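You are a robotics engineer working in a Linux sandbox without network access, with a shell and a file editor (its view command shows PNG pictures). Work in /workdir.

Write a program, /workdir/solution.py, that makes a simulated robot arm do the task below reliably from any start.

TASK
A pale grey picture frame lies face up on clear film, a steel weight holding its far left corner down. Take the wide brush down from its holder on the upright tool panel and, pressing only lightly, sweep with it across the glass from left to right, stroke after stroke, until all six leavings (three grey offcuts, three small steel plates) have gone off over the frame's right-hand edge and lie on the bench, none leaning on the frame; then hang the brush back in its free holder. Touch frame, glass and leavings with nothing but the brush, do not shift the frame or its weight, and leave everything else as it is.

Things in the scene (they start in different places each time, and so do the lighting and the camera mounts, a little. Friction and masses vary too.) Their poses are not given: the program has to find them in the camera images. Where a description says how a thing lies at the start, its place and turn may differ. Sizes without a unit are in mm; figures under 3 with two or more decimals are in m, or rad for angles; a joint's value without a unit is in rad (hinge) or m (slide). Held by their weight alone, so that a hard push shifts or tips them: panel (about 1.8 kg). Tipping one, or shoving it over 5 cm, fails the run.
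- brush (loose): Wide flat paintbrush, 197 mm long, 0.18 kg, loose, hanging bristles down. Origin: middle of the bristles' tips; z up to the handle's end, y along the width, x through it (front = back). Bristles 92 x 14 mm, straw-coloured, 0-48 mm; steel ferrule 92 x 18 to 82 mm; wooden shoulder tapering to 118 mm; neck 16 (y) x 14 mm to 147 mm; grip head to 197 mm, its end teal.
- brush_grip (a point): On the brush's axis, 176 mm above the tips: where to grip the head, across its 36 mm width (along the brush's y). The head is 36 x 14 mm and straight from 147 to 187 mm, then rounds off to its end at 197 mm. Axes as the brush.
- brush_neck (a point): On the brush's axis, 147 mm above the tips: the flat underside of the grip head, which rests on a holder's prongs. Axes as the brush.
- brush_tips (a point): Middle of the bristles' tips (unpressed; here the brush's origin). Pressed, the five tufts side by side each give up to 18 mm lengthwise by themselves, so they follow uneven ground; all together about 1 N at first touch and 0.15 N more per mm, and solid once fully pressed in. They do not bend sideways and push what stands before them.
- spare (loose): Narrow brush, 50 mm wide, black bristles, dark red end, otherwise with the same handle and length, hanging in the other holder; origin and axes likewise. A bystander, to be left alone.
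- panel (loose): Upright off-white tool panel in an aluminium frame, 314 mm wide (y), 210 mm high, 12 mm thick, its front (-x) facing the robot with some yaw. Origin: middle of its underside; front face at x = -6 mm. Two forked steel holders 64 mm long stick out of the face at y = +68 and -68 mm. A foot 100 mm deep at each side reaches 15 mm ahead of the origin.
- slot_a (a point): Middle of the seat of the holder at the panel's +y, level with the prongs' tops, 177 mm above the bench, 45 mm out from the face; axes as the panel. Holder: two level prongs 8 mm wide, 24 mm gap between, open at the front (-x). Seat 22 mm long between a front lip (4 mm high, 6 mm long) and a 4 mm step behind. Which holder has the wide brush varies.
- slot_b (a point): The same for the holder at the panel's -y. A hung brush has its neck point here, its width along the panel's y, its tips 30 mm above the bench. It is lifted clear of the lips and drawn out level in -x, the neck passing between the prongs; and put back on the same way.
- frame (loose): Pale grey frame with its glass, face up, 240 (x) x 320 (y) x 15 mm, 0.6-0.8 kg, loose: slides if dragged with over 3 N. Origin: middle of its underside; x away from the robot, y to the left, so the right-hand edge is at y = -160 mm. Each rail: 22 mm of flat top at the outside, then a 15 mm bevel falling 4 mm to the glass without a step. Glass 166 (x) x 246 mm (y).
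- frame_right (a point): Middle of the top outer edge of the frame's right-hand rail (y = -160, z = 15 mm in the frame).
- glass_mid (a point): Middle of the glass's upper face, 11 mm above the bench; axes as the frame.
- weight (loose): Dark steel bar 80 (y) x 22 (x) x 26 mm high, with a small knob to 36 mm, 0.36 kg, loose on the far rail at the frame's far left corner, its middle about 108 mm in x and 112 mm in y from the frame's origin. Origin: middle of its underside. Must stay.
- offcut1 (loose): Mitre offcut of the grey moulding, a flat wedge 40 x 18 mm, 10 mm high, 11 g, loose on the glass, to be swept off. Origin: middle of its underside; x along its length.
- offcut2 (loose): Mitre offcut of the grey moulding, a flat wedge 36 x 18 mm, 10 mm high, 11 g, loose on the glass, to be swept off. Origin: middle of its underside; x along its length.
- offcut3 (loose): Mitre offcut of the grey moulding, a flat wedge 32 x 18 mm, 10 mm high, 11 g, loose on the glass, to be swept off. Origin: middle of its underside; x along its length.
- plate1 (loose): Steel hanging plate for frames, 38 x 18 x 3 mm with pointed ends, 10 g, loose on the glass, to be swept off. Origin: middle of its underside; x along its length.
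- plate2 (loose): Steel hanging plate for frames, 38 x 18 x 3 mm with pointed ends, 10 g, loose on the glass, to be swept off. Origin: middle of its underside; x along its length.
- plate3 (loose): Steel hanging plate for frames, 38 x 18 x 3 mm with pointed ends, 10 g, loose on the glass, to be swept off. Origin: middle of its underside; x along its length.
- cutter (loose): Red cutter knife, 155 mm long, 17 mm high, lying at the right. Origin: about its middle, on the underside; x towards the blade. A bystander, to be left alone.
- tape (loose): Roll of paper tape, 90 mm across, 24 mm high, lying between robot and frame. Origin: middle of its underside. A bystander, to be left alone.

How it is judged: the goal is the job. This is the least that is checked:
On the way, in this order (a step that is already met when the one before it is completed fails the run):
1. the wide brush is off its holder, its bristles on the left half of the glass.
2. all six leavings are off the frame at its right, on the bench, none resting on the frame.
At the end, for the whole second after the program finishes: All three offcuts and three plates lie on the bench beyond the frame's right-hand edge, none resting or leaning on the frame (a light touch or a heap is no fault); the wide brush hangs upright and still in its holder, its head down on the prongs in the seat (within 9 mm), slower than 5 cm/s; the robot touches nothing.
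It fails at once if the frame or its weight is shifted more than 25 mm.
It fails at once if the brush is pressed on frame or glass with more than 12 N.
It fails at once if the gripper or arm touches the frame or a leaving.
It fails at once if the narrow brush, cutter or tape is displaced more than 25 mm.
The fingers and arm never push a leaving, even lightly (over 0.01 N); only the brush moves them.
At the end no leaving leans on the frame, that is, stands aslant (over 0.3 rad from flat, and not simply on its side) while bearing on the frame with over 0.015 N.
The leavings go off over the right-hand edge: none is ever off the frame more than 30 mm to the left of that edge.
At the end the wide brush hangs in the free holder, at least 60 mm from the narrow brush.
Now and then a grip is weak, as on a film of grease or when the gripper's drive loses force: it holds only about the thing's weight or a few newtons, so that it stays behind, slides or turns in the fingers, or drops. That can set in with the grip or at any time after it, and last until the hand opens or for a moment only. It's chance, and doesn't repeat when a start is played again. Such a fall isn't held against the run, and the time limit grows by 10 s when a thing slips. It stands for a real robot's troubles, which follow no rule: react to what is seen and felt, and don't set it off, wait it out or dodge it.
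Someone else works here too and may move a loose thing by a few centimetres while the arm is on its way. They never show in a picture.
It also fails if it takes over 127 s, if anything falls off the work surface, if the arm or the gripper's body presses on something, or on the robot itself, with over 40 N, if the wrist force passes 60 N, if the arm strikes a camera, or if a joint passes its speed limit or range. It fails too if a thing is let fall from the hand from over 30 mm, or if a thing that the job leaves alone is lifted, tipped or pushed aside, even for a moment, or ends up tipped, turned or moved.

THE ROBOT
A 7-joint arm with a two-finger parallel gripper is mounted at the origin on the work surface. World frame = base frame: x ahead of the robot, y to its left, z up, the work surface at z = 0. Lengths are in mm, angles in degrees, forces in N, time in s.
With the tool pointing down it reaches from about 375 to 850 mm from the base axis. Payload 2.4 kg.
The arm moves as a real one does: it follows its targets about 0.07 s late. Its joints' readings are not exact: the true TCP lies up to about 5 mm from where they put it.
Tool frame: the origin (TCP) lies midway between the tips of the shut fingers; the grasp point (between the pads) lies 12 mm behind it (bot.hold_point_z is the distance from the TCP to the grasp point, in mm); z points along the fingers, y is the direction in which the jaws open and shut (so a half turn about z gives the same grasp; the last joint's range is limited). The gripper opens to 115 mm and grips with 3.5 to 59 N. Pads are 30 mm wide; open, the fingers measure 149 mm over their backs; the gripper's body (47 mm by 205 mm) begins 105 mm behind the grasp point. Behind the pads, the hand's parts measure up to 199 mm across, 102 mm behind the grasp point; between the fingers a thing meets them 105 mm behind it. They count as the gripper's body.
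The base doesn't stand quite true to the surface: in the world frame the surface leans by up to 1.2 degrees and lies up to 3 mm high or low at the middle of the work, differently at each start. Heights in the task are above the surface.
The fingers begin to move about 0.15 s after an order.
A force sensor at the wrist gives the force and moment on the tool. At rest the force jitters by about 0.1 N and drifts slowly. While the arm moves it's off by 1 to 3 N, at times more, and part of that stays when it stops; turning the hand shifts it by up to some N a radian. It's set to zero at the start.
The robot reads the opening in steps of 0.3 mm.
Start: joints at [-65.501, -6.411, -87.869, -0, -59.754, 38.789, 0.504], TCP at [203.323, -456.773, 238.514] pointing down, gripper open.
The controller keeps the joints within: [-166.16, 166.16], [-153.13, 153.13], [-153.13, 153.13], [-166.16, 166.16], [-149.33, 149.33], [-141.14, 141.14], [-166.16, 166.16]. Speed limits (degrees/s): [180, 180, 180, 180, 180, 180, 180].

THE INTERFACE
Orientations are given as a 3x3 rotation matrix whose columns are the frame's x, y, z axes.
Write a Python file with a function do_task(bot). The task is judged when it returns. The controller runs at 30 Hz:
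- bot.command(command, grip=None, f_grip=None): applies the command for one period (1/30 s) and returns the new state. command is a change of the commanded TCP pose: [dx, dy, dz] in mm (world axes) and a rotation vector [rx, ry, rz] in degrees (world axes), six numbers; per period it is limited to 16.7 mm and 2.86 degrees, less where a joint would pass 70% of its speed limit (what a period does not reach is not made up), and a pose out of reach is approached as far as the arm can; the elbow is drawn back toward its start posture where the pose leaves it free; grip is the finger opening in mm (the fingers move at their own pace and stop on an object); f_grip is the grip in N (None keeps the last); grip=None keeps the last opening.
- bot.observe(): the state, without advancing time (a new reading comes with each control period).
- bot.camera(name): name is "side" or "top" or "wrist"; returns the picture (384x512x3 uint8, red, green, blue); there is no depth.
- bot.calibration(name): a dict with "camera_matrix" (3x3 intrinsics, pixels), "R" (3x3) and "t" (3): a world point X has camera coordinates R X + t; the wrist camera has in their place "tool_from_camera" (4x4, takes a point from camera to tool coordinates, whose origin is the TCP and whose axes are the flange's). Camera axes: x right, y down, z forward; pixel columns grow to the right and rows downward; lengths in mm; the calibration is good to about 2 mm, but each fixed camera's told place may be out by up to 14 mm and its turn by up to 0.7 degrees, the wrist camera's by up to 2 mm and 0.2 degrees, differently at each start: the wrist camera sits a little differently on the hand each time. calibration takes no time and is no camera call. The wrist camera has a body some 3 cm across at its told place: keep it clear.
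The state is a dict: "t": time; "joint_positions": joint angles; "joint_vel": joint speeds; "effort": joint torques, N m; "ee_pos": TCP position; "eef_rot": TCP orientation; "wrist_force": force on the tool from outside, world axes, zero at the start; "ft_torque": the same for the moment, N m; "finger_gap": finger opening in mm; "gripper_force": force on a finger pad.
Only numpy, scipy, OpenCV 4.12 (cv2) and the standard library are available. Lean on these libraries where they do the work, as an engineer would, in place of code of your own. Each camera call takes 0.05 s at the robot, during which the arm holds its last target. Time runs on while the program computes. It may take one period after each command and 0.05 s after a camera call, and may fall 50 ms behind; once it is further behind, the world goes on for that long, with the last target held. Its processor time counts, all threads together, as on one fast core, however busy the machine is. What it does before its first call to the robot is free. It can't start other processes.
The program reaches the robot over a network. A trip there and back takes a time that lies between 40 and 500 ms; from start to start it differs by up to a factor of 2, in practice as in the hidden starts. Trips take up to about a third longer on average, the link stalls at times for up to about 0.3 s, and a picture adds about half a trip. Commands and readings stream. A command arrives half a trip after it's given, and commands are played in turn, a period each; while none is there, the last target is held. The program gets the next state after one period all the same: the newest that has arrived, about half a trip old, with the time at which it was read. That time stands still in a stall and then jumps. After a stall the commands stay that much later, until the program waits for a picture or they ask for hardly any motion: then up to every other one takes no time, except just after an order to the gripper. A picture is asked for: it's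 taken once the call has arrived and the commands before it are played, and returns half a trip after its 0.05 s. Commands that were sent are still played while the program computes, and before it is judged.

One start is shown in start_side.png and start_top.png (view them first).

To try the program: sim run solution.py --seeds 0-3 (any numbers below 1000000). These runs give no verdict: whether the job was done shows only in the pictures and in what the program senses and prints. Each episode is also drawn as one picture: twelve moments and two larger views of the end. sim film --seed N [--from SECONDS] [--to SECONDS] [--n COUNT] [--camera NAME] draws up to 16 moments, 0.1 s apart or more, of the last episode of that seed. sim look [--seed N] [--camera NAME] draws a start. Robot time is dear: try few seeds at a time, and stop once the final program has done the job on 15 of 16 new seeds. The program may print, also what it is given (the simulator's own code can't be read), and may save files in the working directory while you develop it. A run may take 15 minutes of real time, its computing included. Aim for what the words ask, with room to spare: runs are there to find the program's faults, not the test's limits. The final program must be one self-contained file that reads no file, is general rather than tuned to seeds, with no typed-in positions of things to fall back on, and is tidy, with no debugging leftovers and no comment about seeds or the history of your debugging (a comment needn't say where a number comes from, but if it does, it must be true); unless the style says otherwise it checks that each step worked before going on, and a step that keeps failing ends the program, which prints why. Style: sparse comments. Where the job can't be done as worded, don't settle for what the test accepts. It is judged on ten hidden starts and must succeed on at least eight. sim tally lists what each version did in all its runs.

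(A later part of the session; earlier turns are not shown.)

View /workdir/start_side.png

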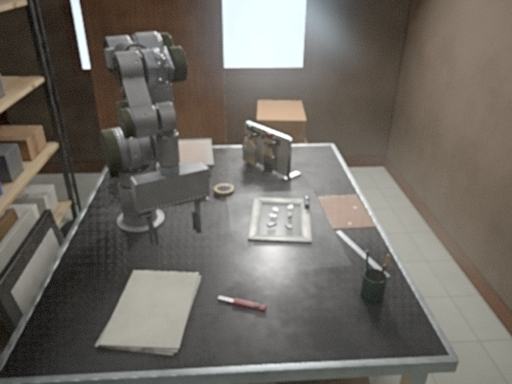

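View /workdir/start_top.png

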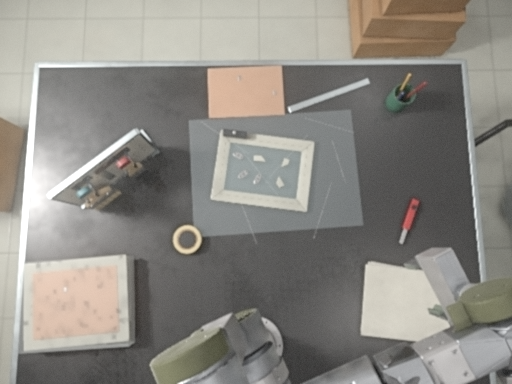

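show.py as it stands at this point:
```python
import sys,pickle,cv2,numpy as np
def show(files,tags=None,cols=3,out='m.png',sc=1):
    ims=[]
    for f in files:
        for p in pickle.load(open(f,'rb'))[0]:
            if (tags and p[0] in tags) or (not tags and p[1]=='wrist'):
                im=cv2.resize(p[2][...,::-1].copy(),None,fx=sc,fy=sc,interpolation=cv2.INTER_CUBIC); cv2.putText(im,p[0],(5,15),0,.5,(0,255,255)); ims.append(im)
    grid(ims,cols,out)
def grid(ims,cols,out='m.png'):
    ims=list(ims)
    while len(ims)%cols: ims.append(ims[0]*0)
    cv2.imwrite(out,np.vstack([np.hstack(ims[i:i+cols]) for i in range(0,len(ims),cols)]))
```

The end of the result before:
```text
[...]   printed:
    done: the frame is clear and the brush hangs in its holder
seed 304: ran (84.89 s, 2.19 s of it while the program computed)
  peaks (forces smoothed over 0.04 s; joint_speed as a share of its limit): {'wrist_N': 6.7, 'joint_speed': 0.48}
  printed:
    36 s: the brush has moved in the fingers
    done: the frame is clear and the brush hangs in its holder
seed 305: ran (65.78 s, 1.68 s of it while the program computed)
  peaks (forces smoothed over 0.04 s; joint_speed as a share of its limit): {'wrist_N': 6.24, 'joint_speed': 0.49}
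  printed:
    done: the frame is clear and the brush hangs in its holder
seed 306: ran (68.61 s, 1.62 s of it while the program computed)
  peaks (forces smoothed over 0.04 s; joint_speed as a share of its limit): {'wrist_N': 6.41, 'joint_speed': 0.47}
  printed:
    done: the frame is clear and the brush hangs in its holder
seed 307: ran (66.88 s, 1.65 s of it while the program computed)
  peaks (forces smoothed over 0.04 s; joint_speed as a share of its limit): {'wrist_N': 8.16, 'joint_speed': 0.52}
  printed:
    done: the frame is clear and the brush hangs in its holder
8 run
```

```bash
cd /workdir; sim run solution.py --seeds 308-315 | grep -v "drawn"; python3 - <<'E'
import cv2,glob,numpy as np
from show import grid
A=[];B=[]
for k in range(300,316):
    f=sorted(glob.glob(f'pics/film_*_{k}.png'))
    if not f: continue
    im=cv2.imread(f[-1])[675:]
    a=cv2.resize(im[120:300,820:1130],None,fx=1.6,fy=1.6,interpolation=cv2.INTER_CUBIC);cv2.putText(a,str(k),(5,20),0,.6,(0,255,255));A.append(a)
    B.append(im[110:300,200:450])
grid(A,4,'m.png');grid(B,4,'m2.png')
E
```

View /workdir/m.png

View /workdir/m2.png

```text
seed 308: ran (66.58 s, 1.65 s of it while the program computed)
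  peaks (forces smoothed over 0.04 s; joint_speed as a share of its limit): {'wrist_N': 4.51, 'joint_speed': 0.51}
  printed:
    done: the frame is clear and the brush hangs in its holder
seed 309: ran (68.4 s, 1.68 s of it while the program computed)
  peaks (forces smoothed over 0.04 s; joint_speed as a share of its limit): {'wrist_N': 9.18, 'joint_speed': 0.49}
  printed:
    done: the frame is clear and the brush hangs in its holder
seed 310: ran (73.21 s, 1.68 s of it while the program computed)
  peaks (forces smoothed over 0.04 s; joint_speed as a share of its limit): {'wrist_N': 8.67, 'joint_speed': 0.49}
  printed:
    done: the frame is clear and the brush hangs in its holder
seed 311: ran (72.89 s, 1.68 s of it while the program computed)
  peaks (forces smoothed over 0.04 s; joint_speed as a share of its limit): {'wrist_N': 7.85, 'joint_speed': 0.5}
  printed:
    9 s: weak grip, closing again
    done: the frame is clear and the brush hangs in its holder
seed 312: ran (68.98 s, 1.61 s of it while the program computed)
  peaks (forces smoothed over 0.04 s; joint_speed as a share of its limit): {'wrist_N': 9.87, 'joint_speed': 0.55}
  printed:
    done: the frame is clear and the brush hangs in its holder
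seed 313: ran (71.91 s, 1.71 s of it while the program computed)
  peaks (forces smoothed over 0.04 s; joint_speed as a share of its limit): {'wrist_N': 7.62, 'joint_speed': 0.5}
  printed:
    done: the frame is clear and the brush hangs in its holder
seed 314: ran (67.9 s, 1.69 s of it while the program computed)
  peaks (forces smoothed over 0.04 s; joint_speed as a share of its limit): {'wrist_N': 5.67, 'joint_speed': 0.48}
  printed:
    done: the frame is clear and the brush hangs in its holder
seed 315: ran (79.65 s, 2.02 s of it while the program computed)
  peaks (forces smoothed over 0.04 s; joint_speed as a share of its limit): {'wrist_N': 6.03, 'joint_speed': 0.48}
  printed:
    11 s: the brush has moved in the fingers
    done: the frame is clear and the brush hangs in its holder
8 run
```

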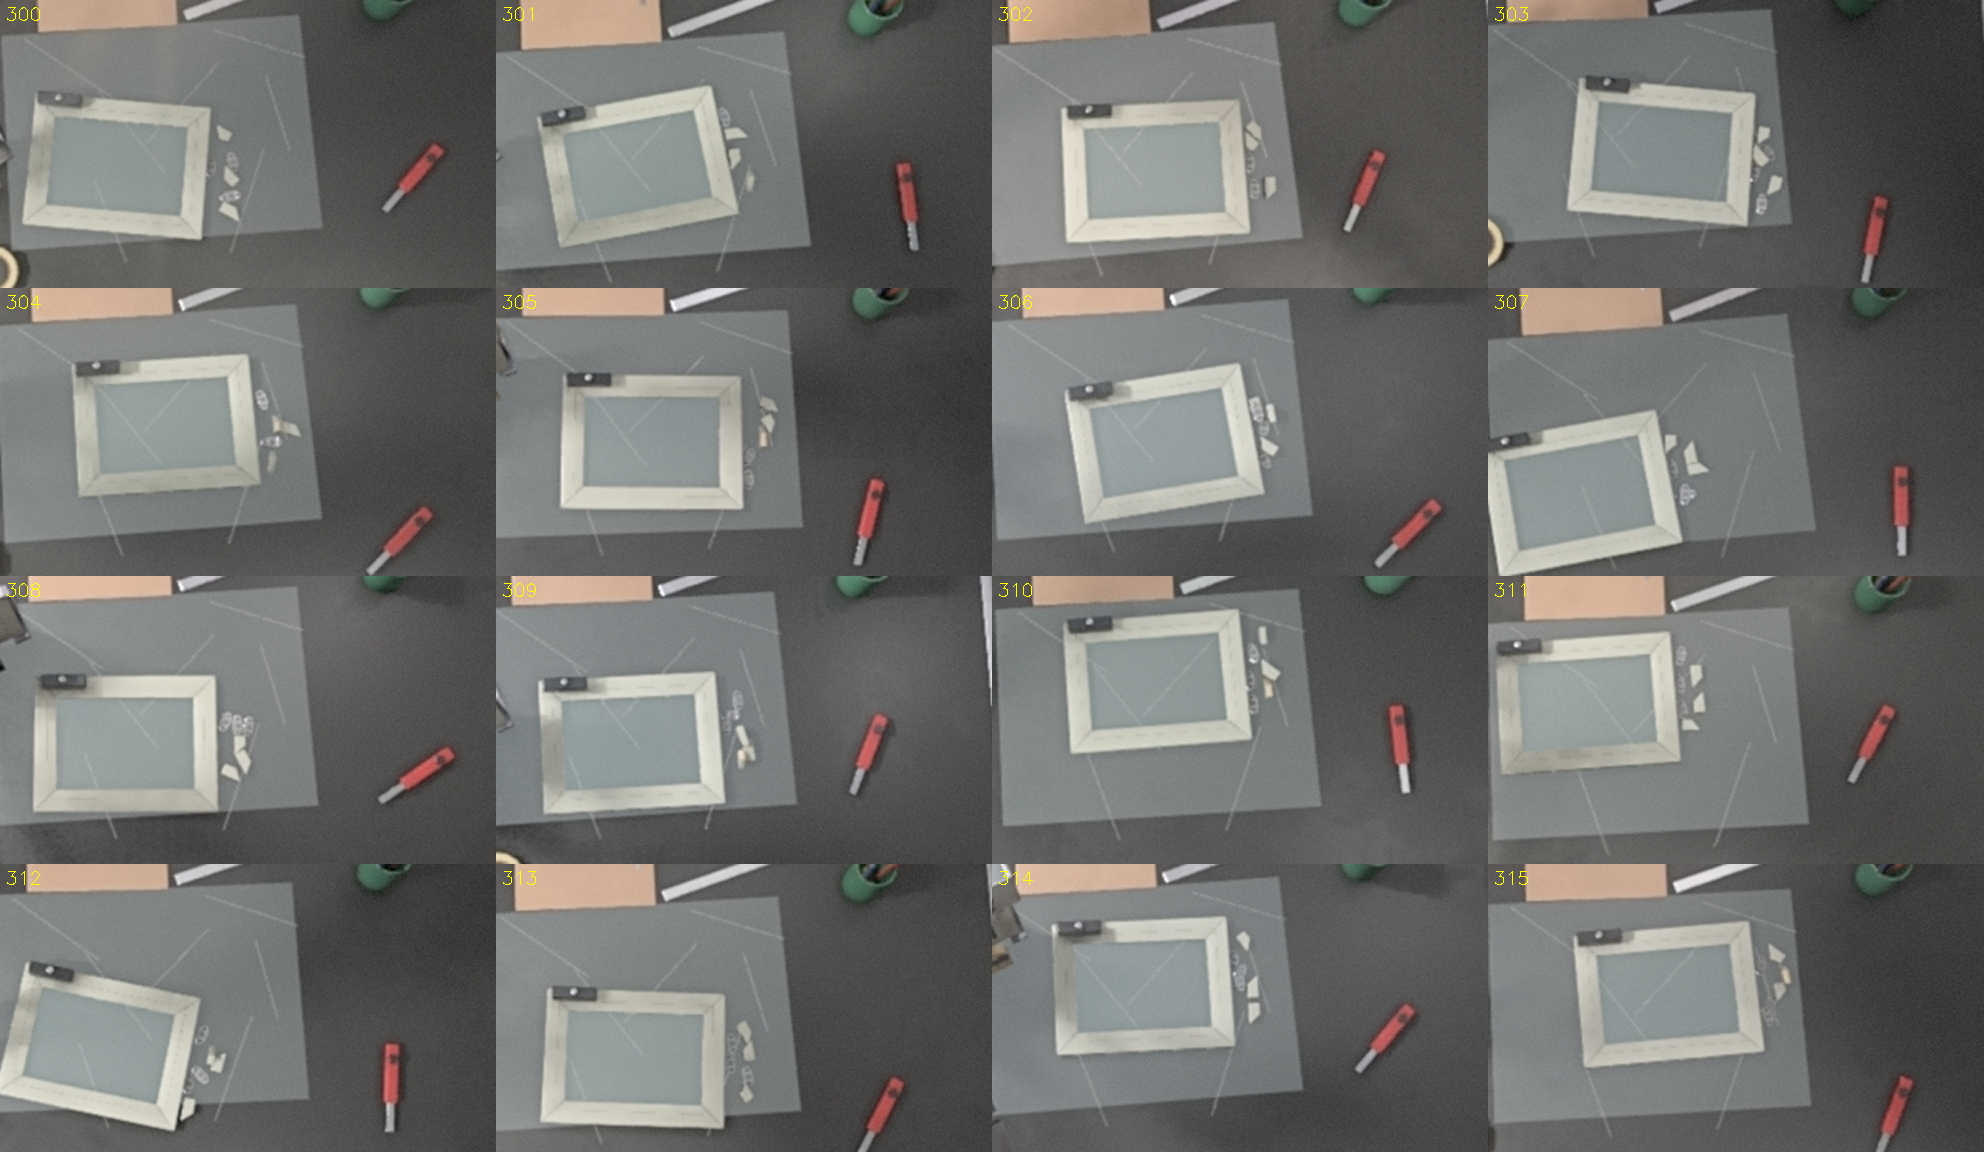

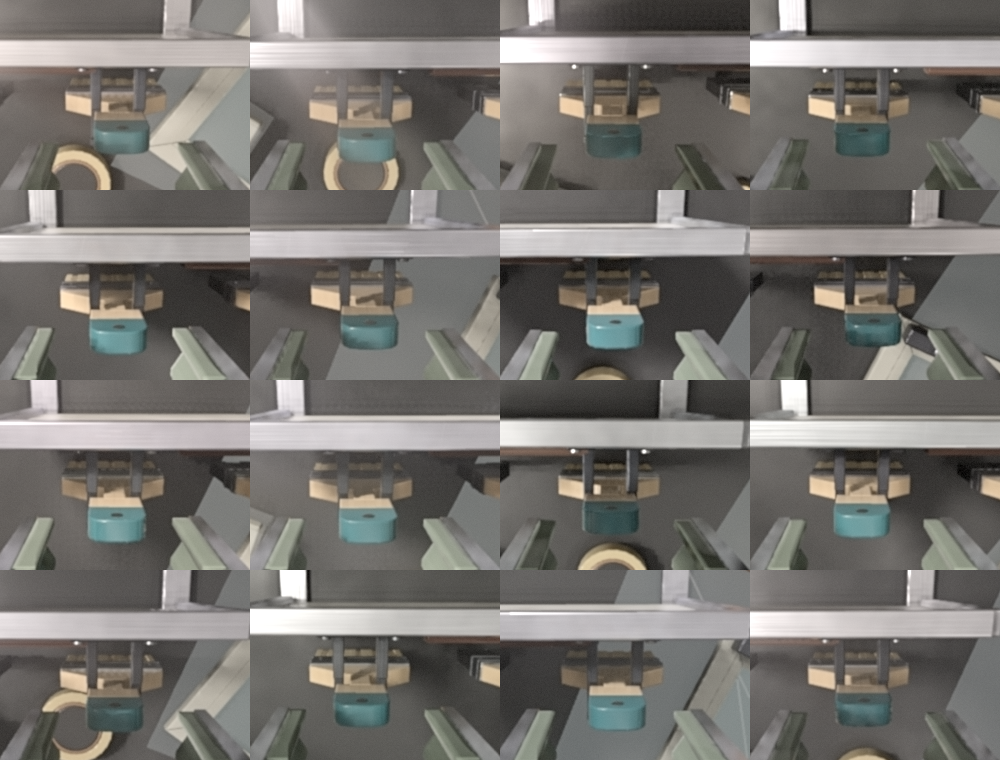

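```bash
cd /workdir; for s in 312 306 303; do sim film --seed $s --from 51.5 --to 56.5 --n 6 --camera wrist; done | tee o.txt; python3 - <<'E'
import cv2,re
import numpy as np
ims=[cv2.imread(f) for f in re.findall(r'/workdir\S+png',open('o.txt').read())];print(ims[0].shape)
cv2.imwrite('m.png',np.vstack(ims))
E
```

View /workdir/m.png

```text
picture: /workdir/pics/part_0_312.png
picture: /workdir/pics/part_1_306.png
picture: /workdir/pics/part_2_303.png
(600, 1200, 3)
```

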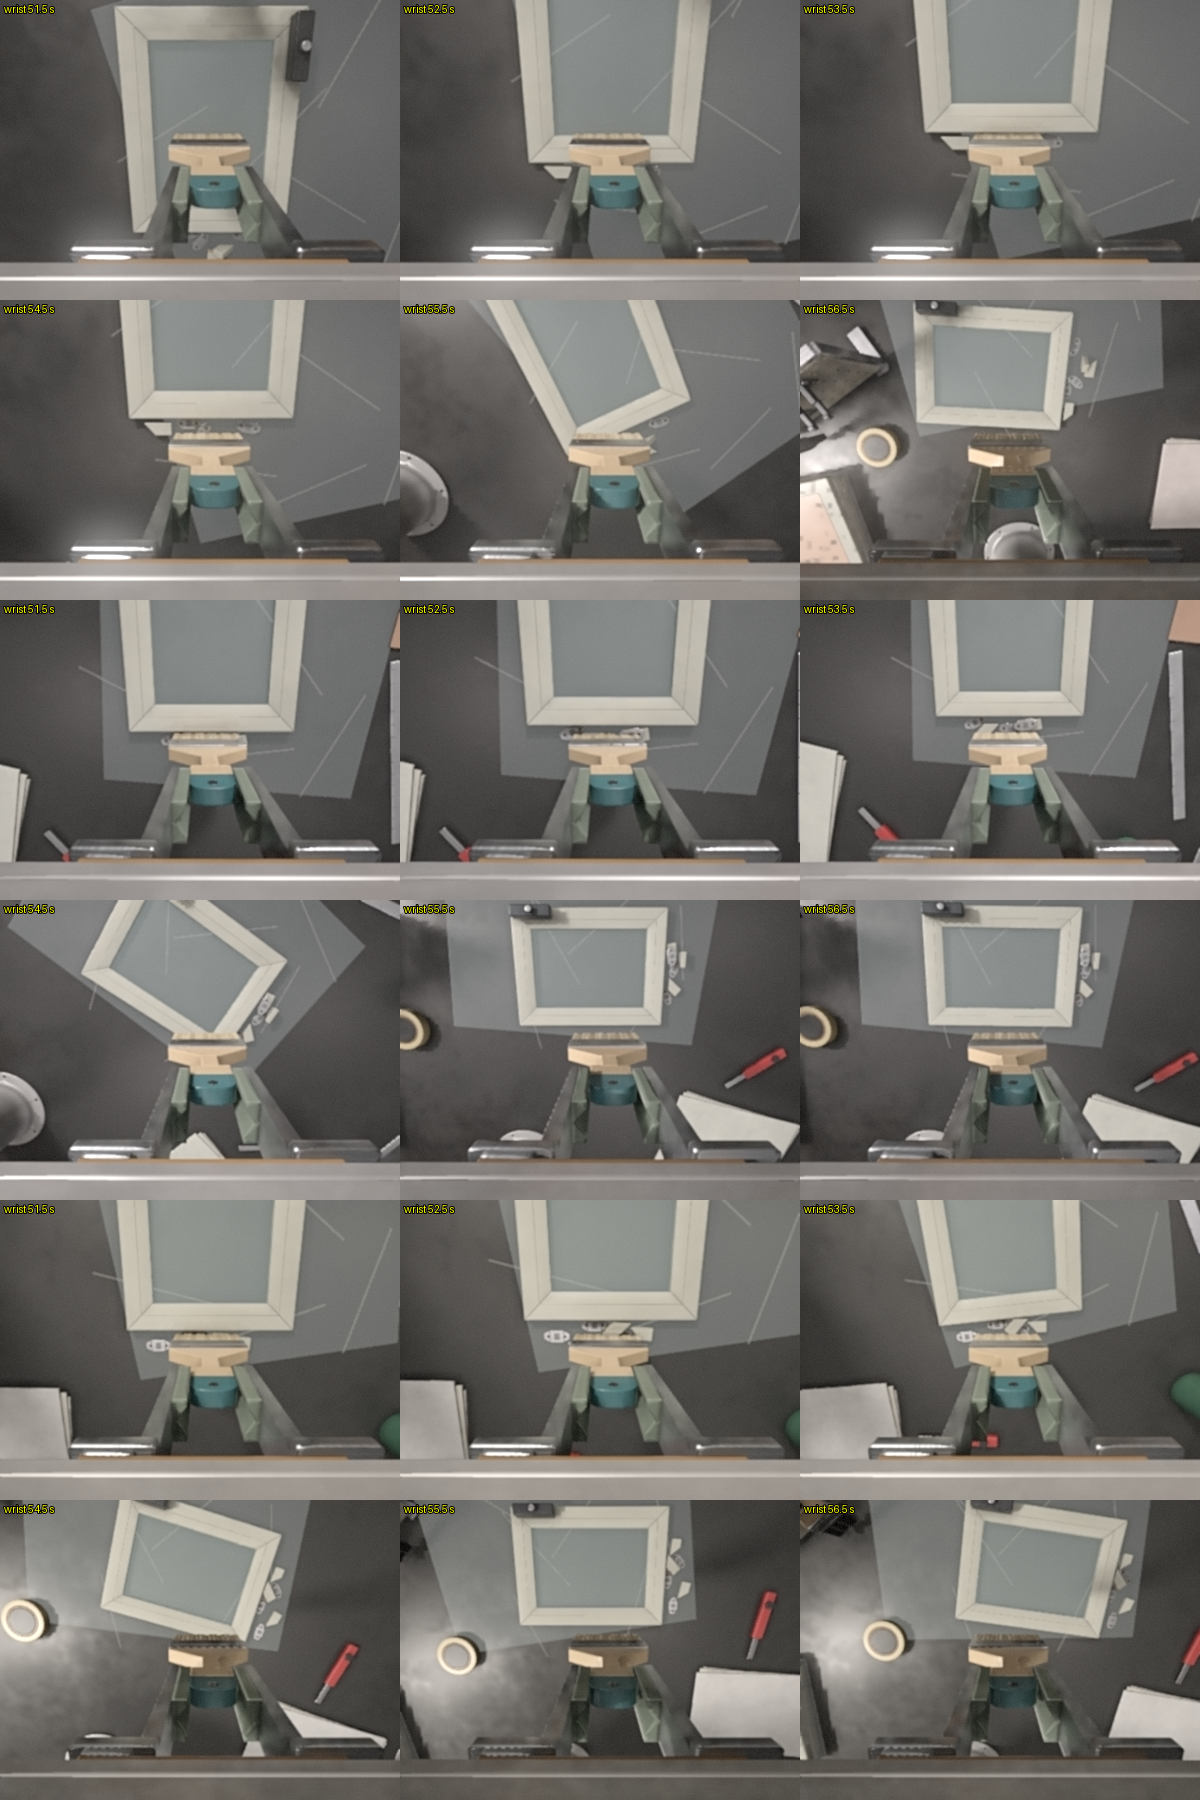

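```bash
cd /workdir; for t in 52.8 54.2 55.6; do sim film --seed 303 --from $t --to $(python3 -c "print($t+.1)") --n 1 --camera wrist; done | tee o.txt; python3 - <<'E'
import cv2,re
import numpy as np
ims=[cv2.imread(f) for f in re.findall(r'/workdir\S+png',open('o.txt').read())];print(ims[0].shape)
h=ims[0].shape[0]/300
cv2.imwrite('m.png',np.hstack([cv2.resize(i[int(20*h):int(170*h),int(150*h):int(320*h)],(680,600),interpolation=cv2.INTER_CUBIC) for i in ims]))
E
sim tally | tail -15; sed -n 1,40p solution.py; grep -n "#" solution.py | tail -32
```

View /workdir/m.png

```text
picture: /workdir/pics/part_3_303.png
picture: /workdir/pics/part_4_303.png
picture: /workdir/pics/part_5_303.png
(450, 1200, 3)
versions 1-2: 3 runs
version 3, dev.py: 2 runs, on seeds 1-2; peak wrist force 7 N, highest fall 2 mm, largest shift of a thing to be left alone 0 mm
version 4, dev.py: 4 runs, on seeds 3-6; peak wrist force 9 N, highest fall 3 mm, largest shift of a thing to be left alone 0 mm
version 5, dev.py: 4 runs, on seeds 7-10; peak wrist force 13 N, highest fall 4 mm, largest shift of a thing to be left alone 0 mm
version 6, dev.py: 3 runs, on seeds 7-8,10; peak wrist force 46 N, highest fall 132 mm, largest shift of a thing to be left alone 249 mm
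version 7, dev.py: 3 runs, on seeds 7-8,10; peak wrist force 15 N, highest fall 142 mm, largest shift of a thing to be left alone 49 mm
version 8, dev.py: 3 runs, on seeds 7,9-10; peak wrist force 10 N, highest fall 169 mm, largest shift of a thing to be left alone 0 mm
version 9, solution.py: 4 runs, on seeds 100-103; peak wrist force 9 N, highest fall 5 mm, largest shift of a thing to be left alone 0 mm
version 10, dev.py: 1 runs, on seeds 100; peak wrist force 9 N, highest fall 0 mm, largest shift of a thing to be left alone 0 mm
version 11, dev.py: 1 runs, on seeds 100; peak wrist force 11 N, highest fall 2 mm, largest shift of a thing to be left alone 0 mm
version 12, solution.py: 8 runs, on seeds 200-207; peak wrist force 9 N, highest fall 5 mm, largest shift of a thing to be left alone 2 mm
version 13, dev.py: 2 runs, on seeds 500,525; peak wrist force 8 N, highest fall 5 mm, largest shift of a thing to be left alone 0 mm
version 14, solution.py as it stands: 16 runs, on seeds 300-315; peak wrist force 10 N, highest fall 4 mm, largest shift of a thing to be left alone 0 mm
"""Take the wide brush from its holder, sweep the picture frame clean, hang the brush back.

Lengths are in mm and poses are 4x4 matrices.
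"""
import cv2
import numpy as np
from scipy.ndimage import map_coordinates
from scipy.optimize import minimize
from scipy.spatial.transform import Rotation

cv2.setNumThreads(1)

RATE = 30
START_TCP = (203.323, -456.773, 238.514)  # the controller's first target, from the robot's description
UP = np.array([0.0, 0.0, 1.0])
FLIP = np.diag([-1.0, 1.0, -1.0, 1.0])  # tool axes for a grip from above

PANEL_TOP, SLOT_X, SLOT_Y, HUNG_Z = 210, -57, 68, 30  # x counts from the middle of the top bar
NECK, HEAD, LENGTH = 147, 166, 197
FRAME_X, FRAME_Y, RAIL_Z = 120, 160, 15
GLASS_X, GLASS_Y, GLASS_Z = 83, 123, 11

GRIP_Z = 162  # the fingertips' place on the brush, above its tips
FIRM, WEAK, LOOSE = 55, 50, 4  # N
OPEN = 66
LIFT, DRAW = 11, 45  # out of the seat: up, then forward
STAND_OFF = np.array([-78, 0, 90])
PRESS, HOVER, START_Y = 5, 55, 143
LANES = (-40, 40, 0)
TIME_LIMIT, WIND_UP = 127, 27  # s; a last stroke, a look and hanging up fit into WIND_UP


class Failure(Exception):
    pass


class Slipped(Exception):
    pass


14:START_TCP = (203.323, -456.773, 238.514)  # the controller's first target, from the robot's description
16:FLIP = np.diag([-1.0, 1.0, -1.0, 1.0])  # tool axes for a grip from above
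18:PANEL_TOP, SLOT_X, SLOT_Y, HUNG_Z = 210, -57, 68, 30  # x counts from the middle of the top bar
23:GRIP_Z = 162  # the fingertips' place on the brush, above its tips
24:FIRM, WEAK, LOOSE = 55, 50, 4  # N
26:LIFT, DRAW = 11, 45  # out of the seat: up, then forward
30:TIME_LIMIT, WIND_UP = 127, 27  # s; a last stroke, a look and hanging up fit into WIND_UP
78:# ---------------------------------------------------------------- vision
260:    rail = (inset > 5) & (inset < 33) & ~((X > 70) & (Y > 45))  # without the weight
263:    # Leavings are redder than the glass; on a rail plates are bluer and offcuts show dark edges.
268:    right_rail = rail & (FRAME_X - abs(X) > FRAME_Y + Y + 7)  # between its mitre joints
385:# ---------------------------------------------------------------- motion
456:        # Commands are increments: what the controller cut short is taken off the summed target.
488:# ---------------------------------------------------------------- the job
500:        self.false_alarms = 0  # times the frame seemed moved from close by but was not
501:        self.seat = None  # where the brush hangs, in the panel's frame
502:        self.hold = None  # see in_hand()
505:        self.levels = None  # felt height of the rails over the fitted frame: right, left
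575:    # The holder
618:        # The same view is had on the way back, so that its errors cancel.
683:    # A slipped or dropped brush
783:    # The frame
813:        seen = share[0] > 0.2 and (y < 0 or share[1] > 0.12)  # on the right the brush hides the short edges
857:        # Down beside the frame and outward, so that nothing stays propped against it.
881:    # The whole
904:                self.failure = failure  # reported once the brush is back
```

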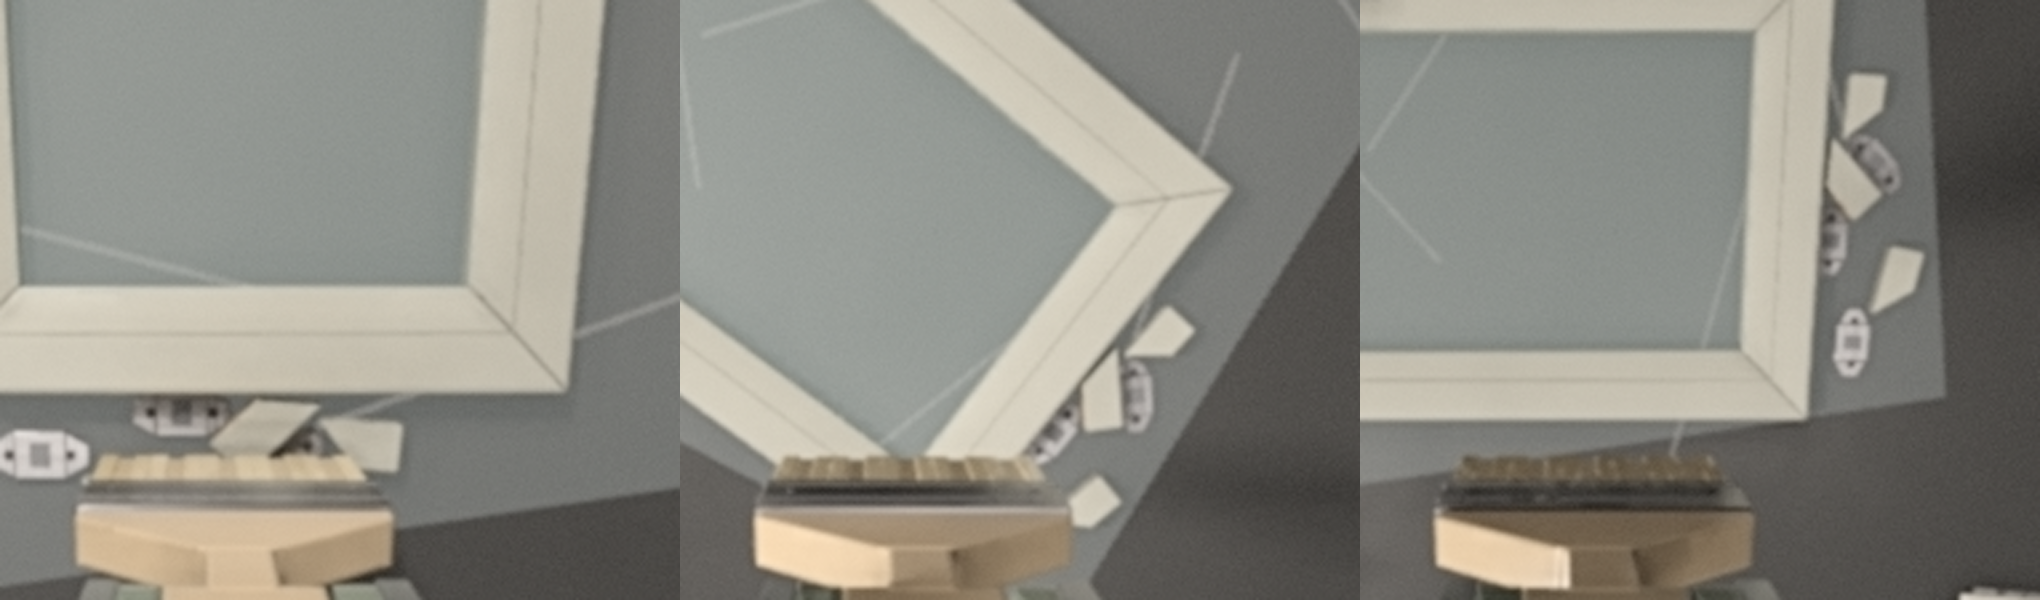

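```bash
cd /workdir && sim tally | tail -40; python3 -c "import ast;ast.parse(open('solution.py').read());print('parses')"; grep -nE "open\(|imwrite|imread|seed" solution.py; wc -l solution.py
```

```text
versions 1-2: 3 runs
version 3, dev.py: 2 runs, on seeds 1-2; peak wrist force 7 N, highest fall 2 mm, largest shift of a thing to be left alone 0 mm
version 4, dev.py: 4 runs, on seeds 3-6; peak wrist force 9 N, highest fall 3 mm, largest shift of a thing to be left alone 0 mm
version 5, dev.py: 4 runs, on seeds 7-10; peak wrist force 13 N, highest fall 4 mm, largest shift of a thing to be left alone 0 mm
version 6, dev.py: 3 runs, on seeds 7-8,10; peak wrist force 46 N, highest fall 132 mm, largest shift of a thing to be left alone 249 mm
version 7, dev.py: 3 runs, on seeds 7-8,10; peak wrist force 15 N, highest fall 142 mm, largest shift of a thing to be left alone 49 mm
version 8, dev.py: 3 runs, on seeds 7,9-10; peak wrist force 10 N, highest fall 169 mm, largest shift of a thing to be left alone 0 mm
version 9, solution.py: 4 runs, on seeds 100-103; peak wrist force 9 N, highest fall 5 mm, largest shift of a thing to be left alone 0 mm
version 10, dev.py: 1 runs, on seeds 100; peak wrist force 9 N, highest fall 0 mm, largest shift of a thing to be left alone 0 mm
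version 11, dev.py: 1 runs, on seeds 100; peak wrist force 11 N, highest fall 2 mm, largest shift of a thing to be left alone 0 mm
version 12, solution.py: 8 runs, on seeds 200-207; peak wrist force 9 N, highest fall 5 mm, largest shift of a thing to be left alone 2 mm
version 13, dev.py: 2 runs, on seeds 500,525; peak wrist force 8 N, highest fall 5 mm, largest shift of a thing to be left alone 0 mm
version 14, solution.py as it stands: 16 runs, on seeds 300-315; peak wrist force 10 N, highest fall 4 mm, largest shift of a thing to be left alone 0 mm
parses
556:            self.open()
566:    def open(self):
572:        self.open()
698:        self.open()
947 solution.py
```

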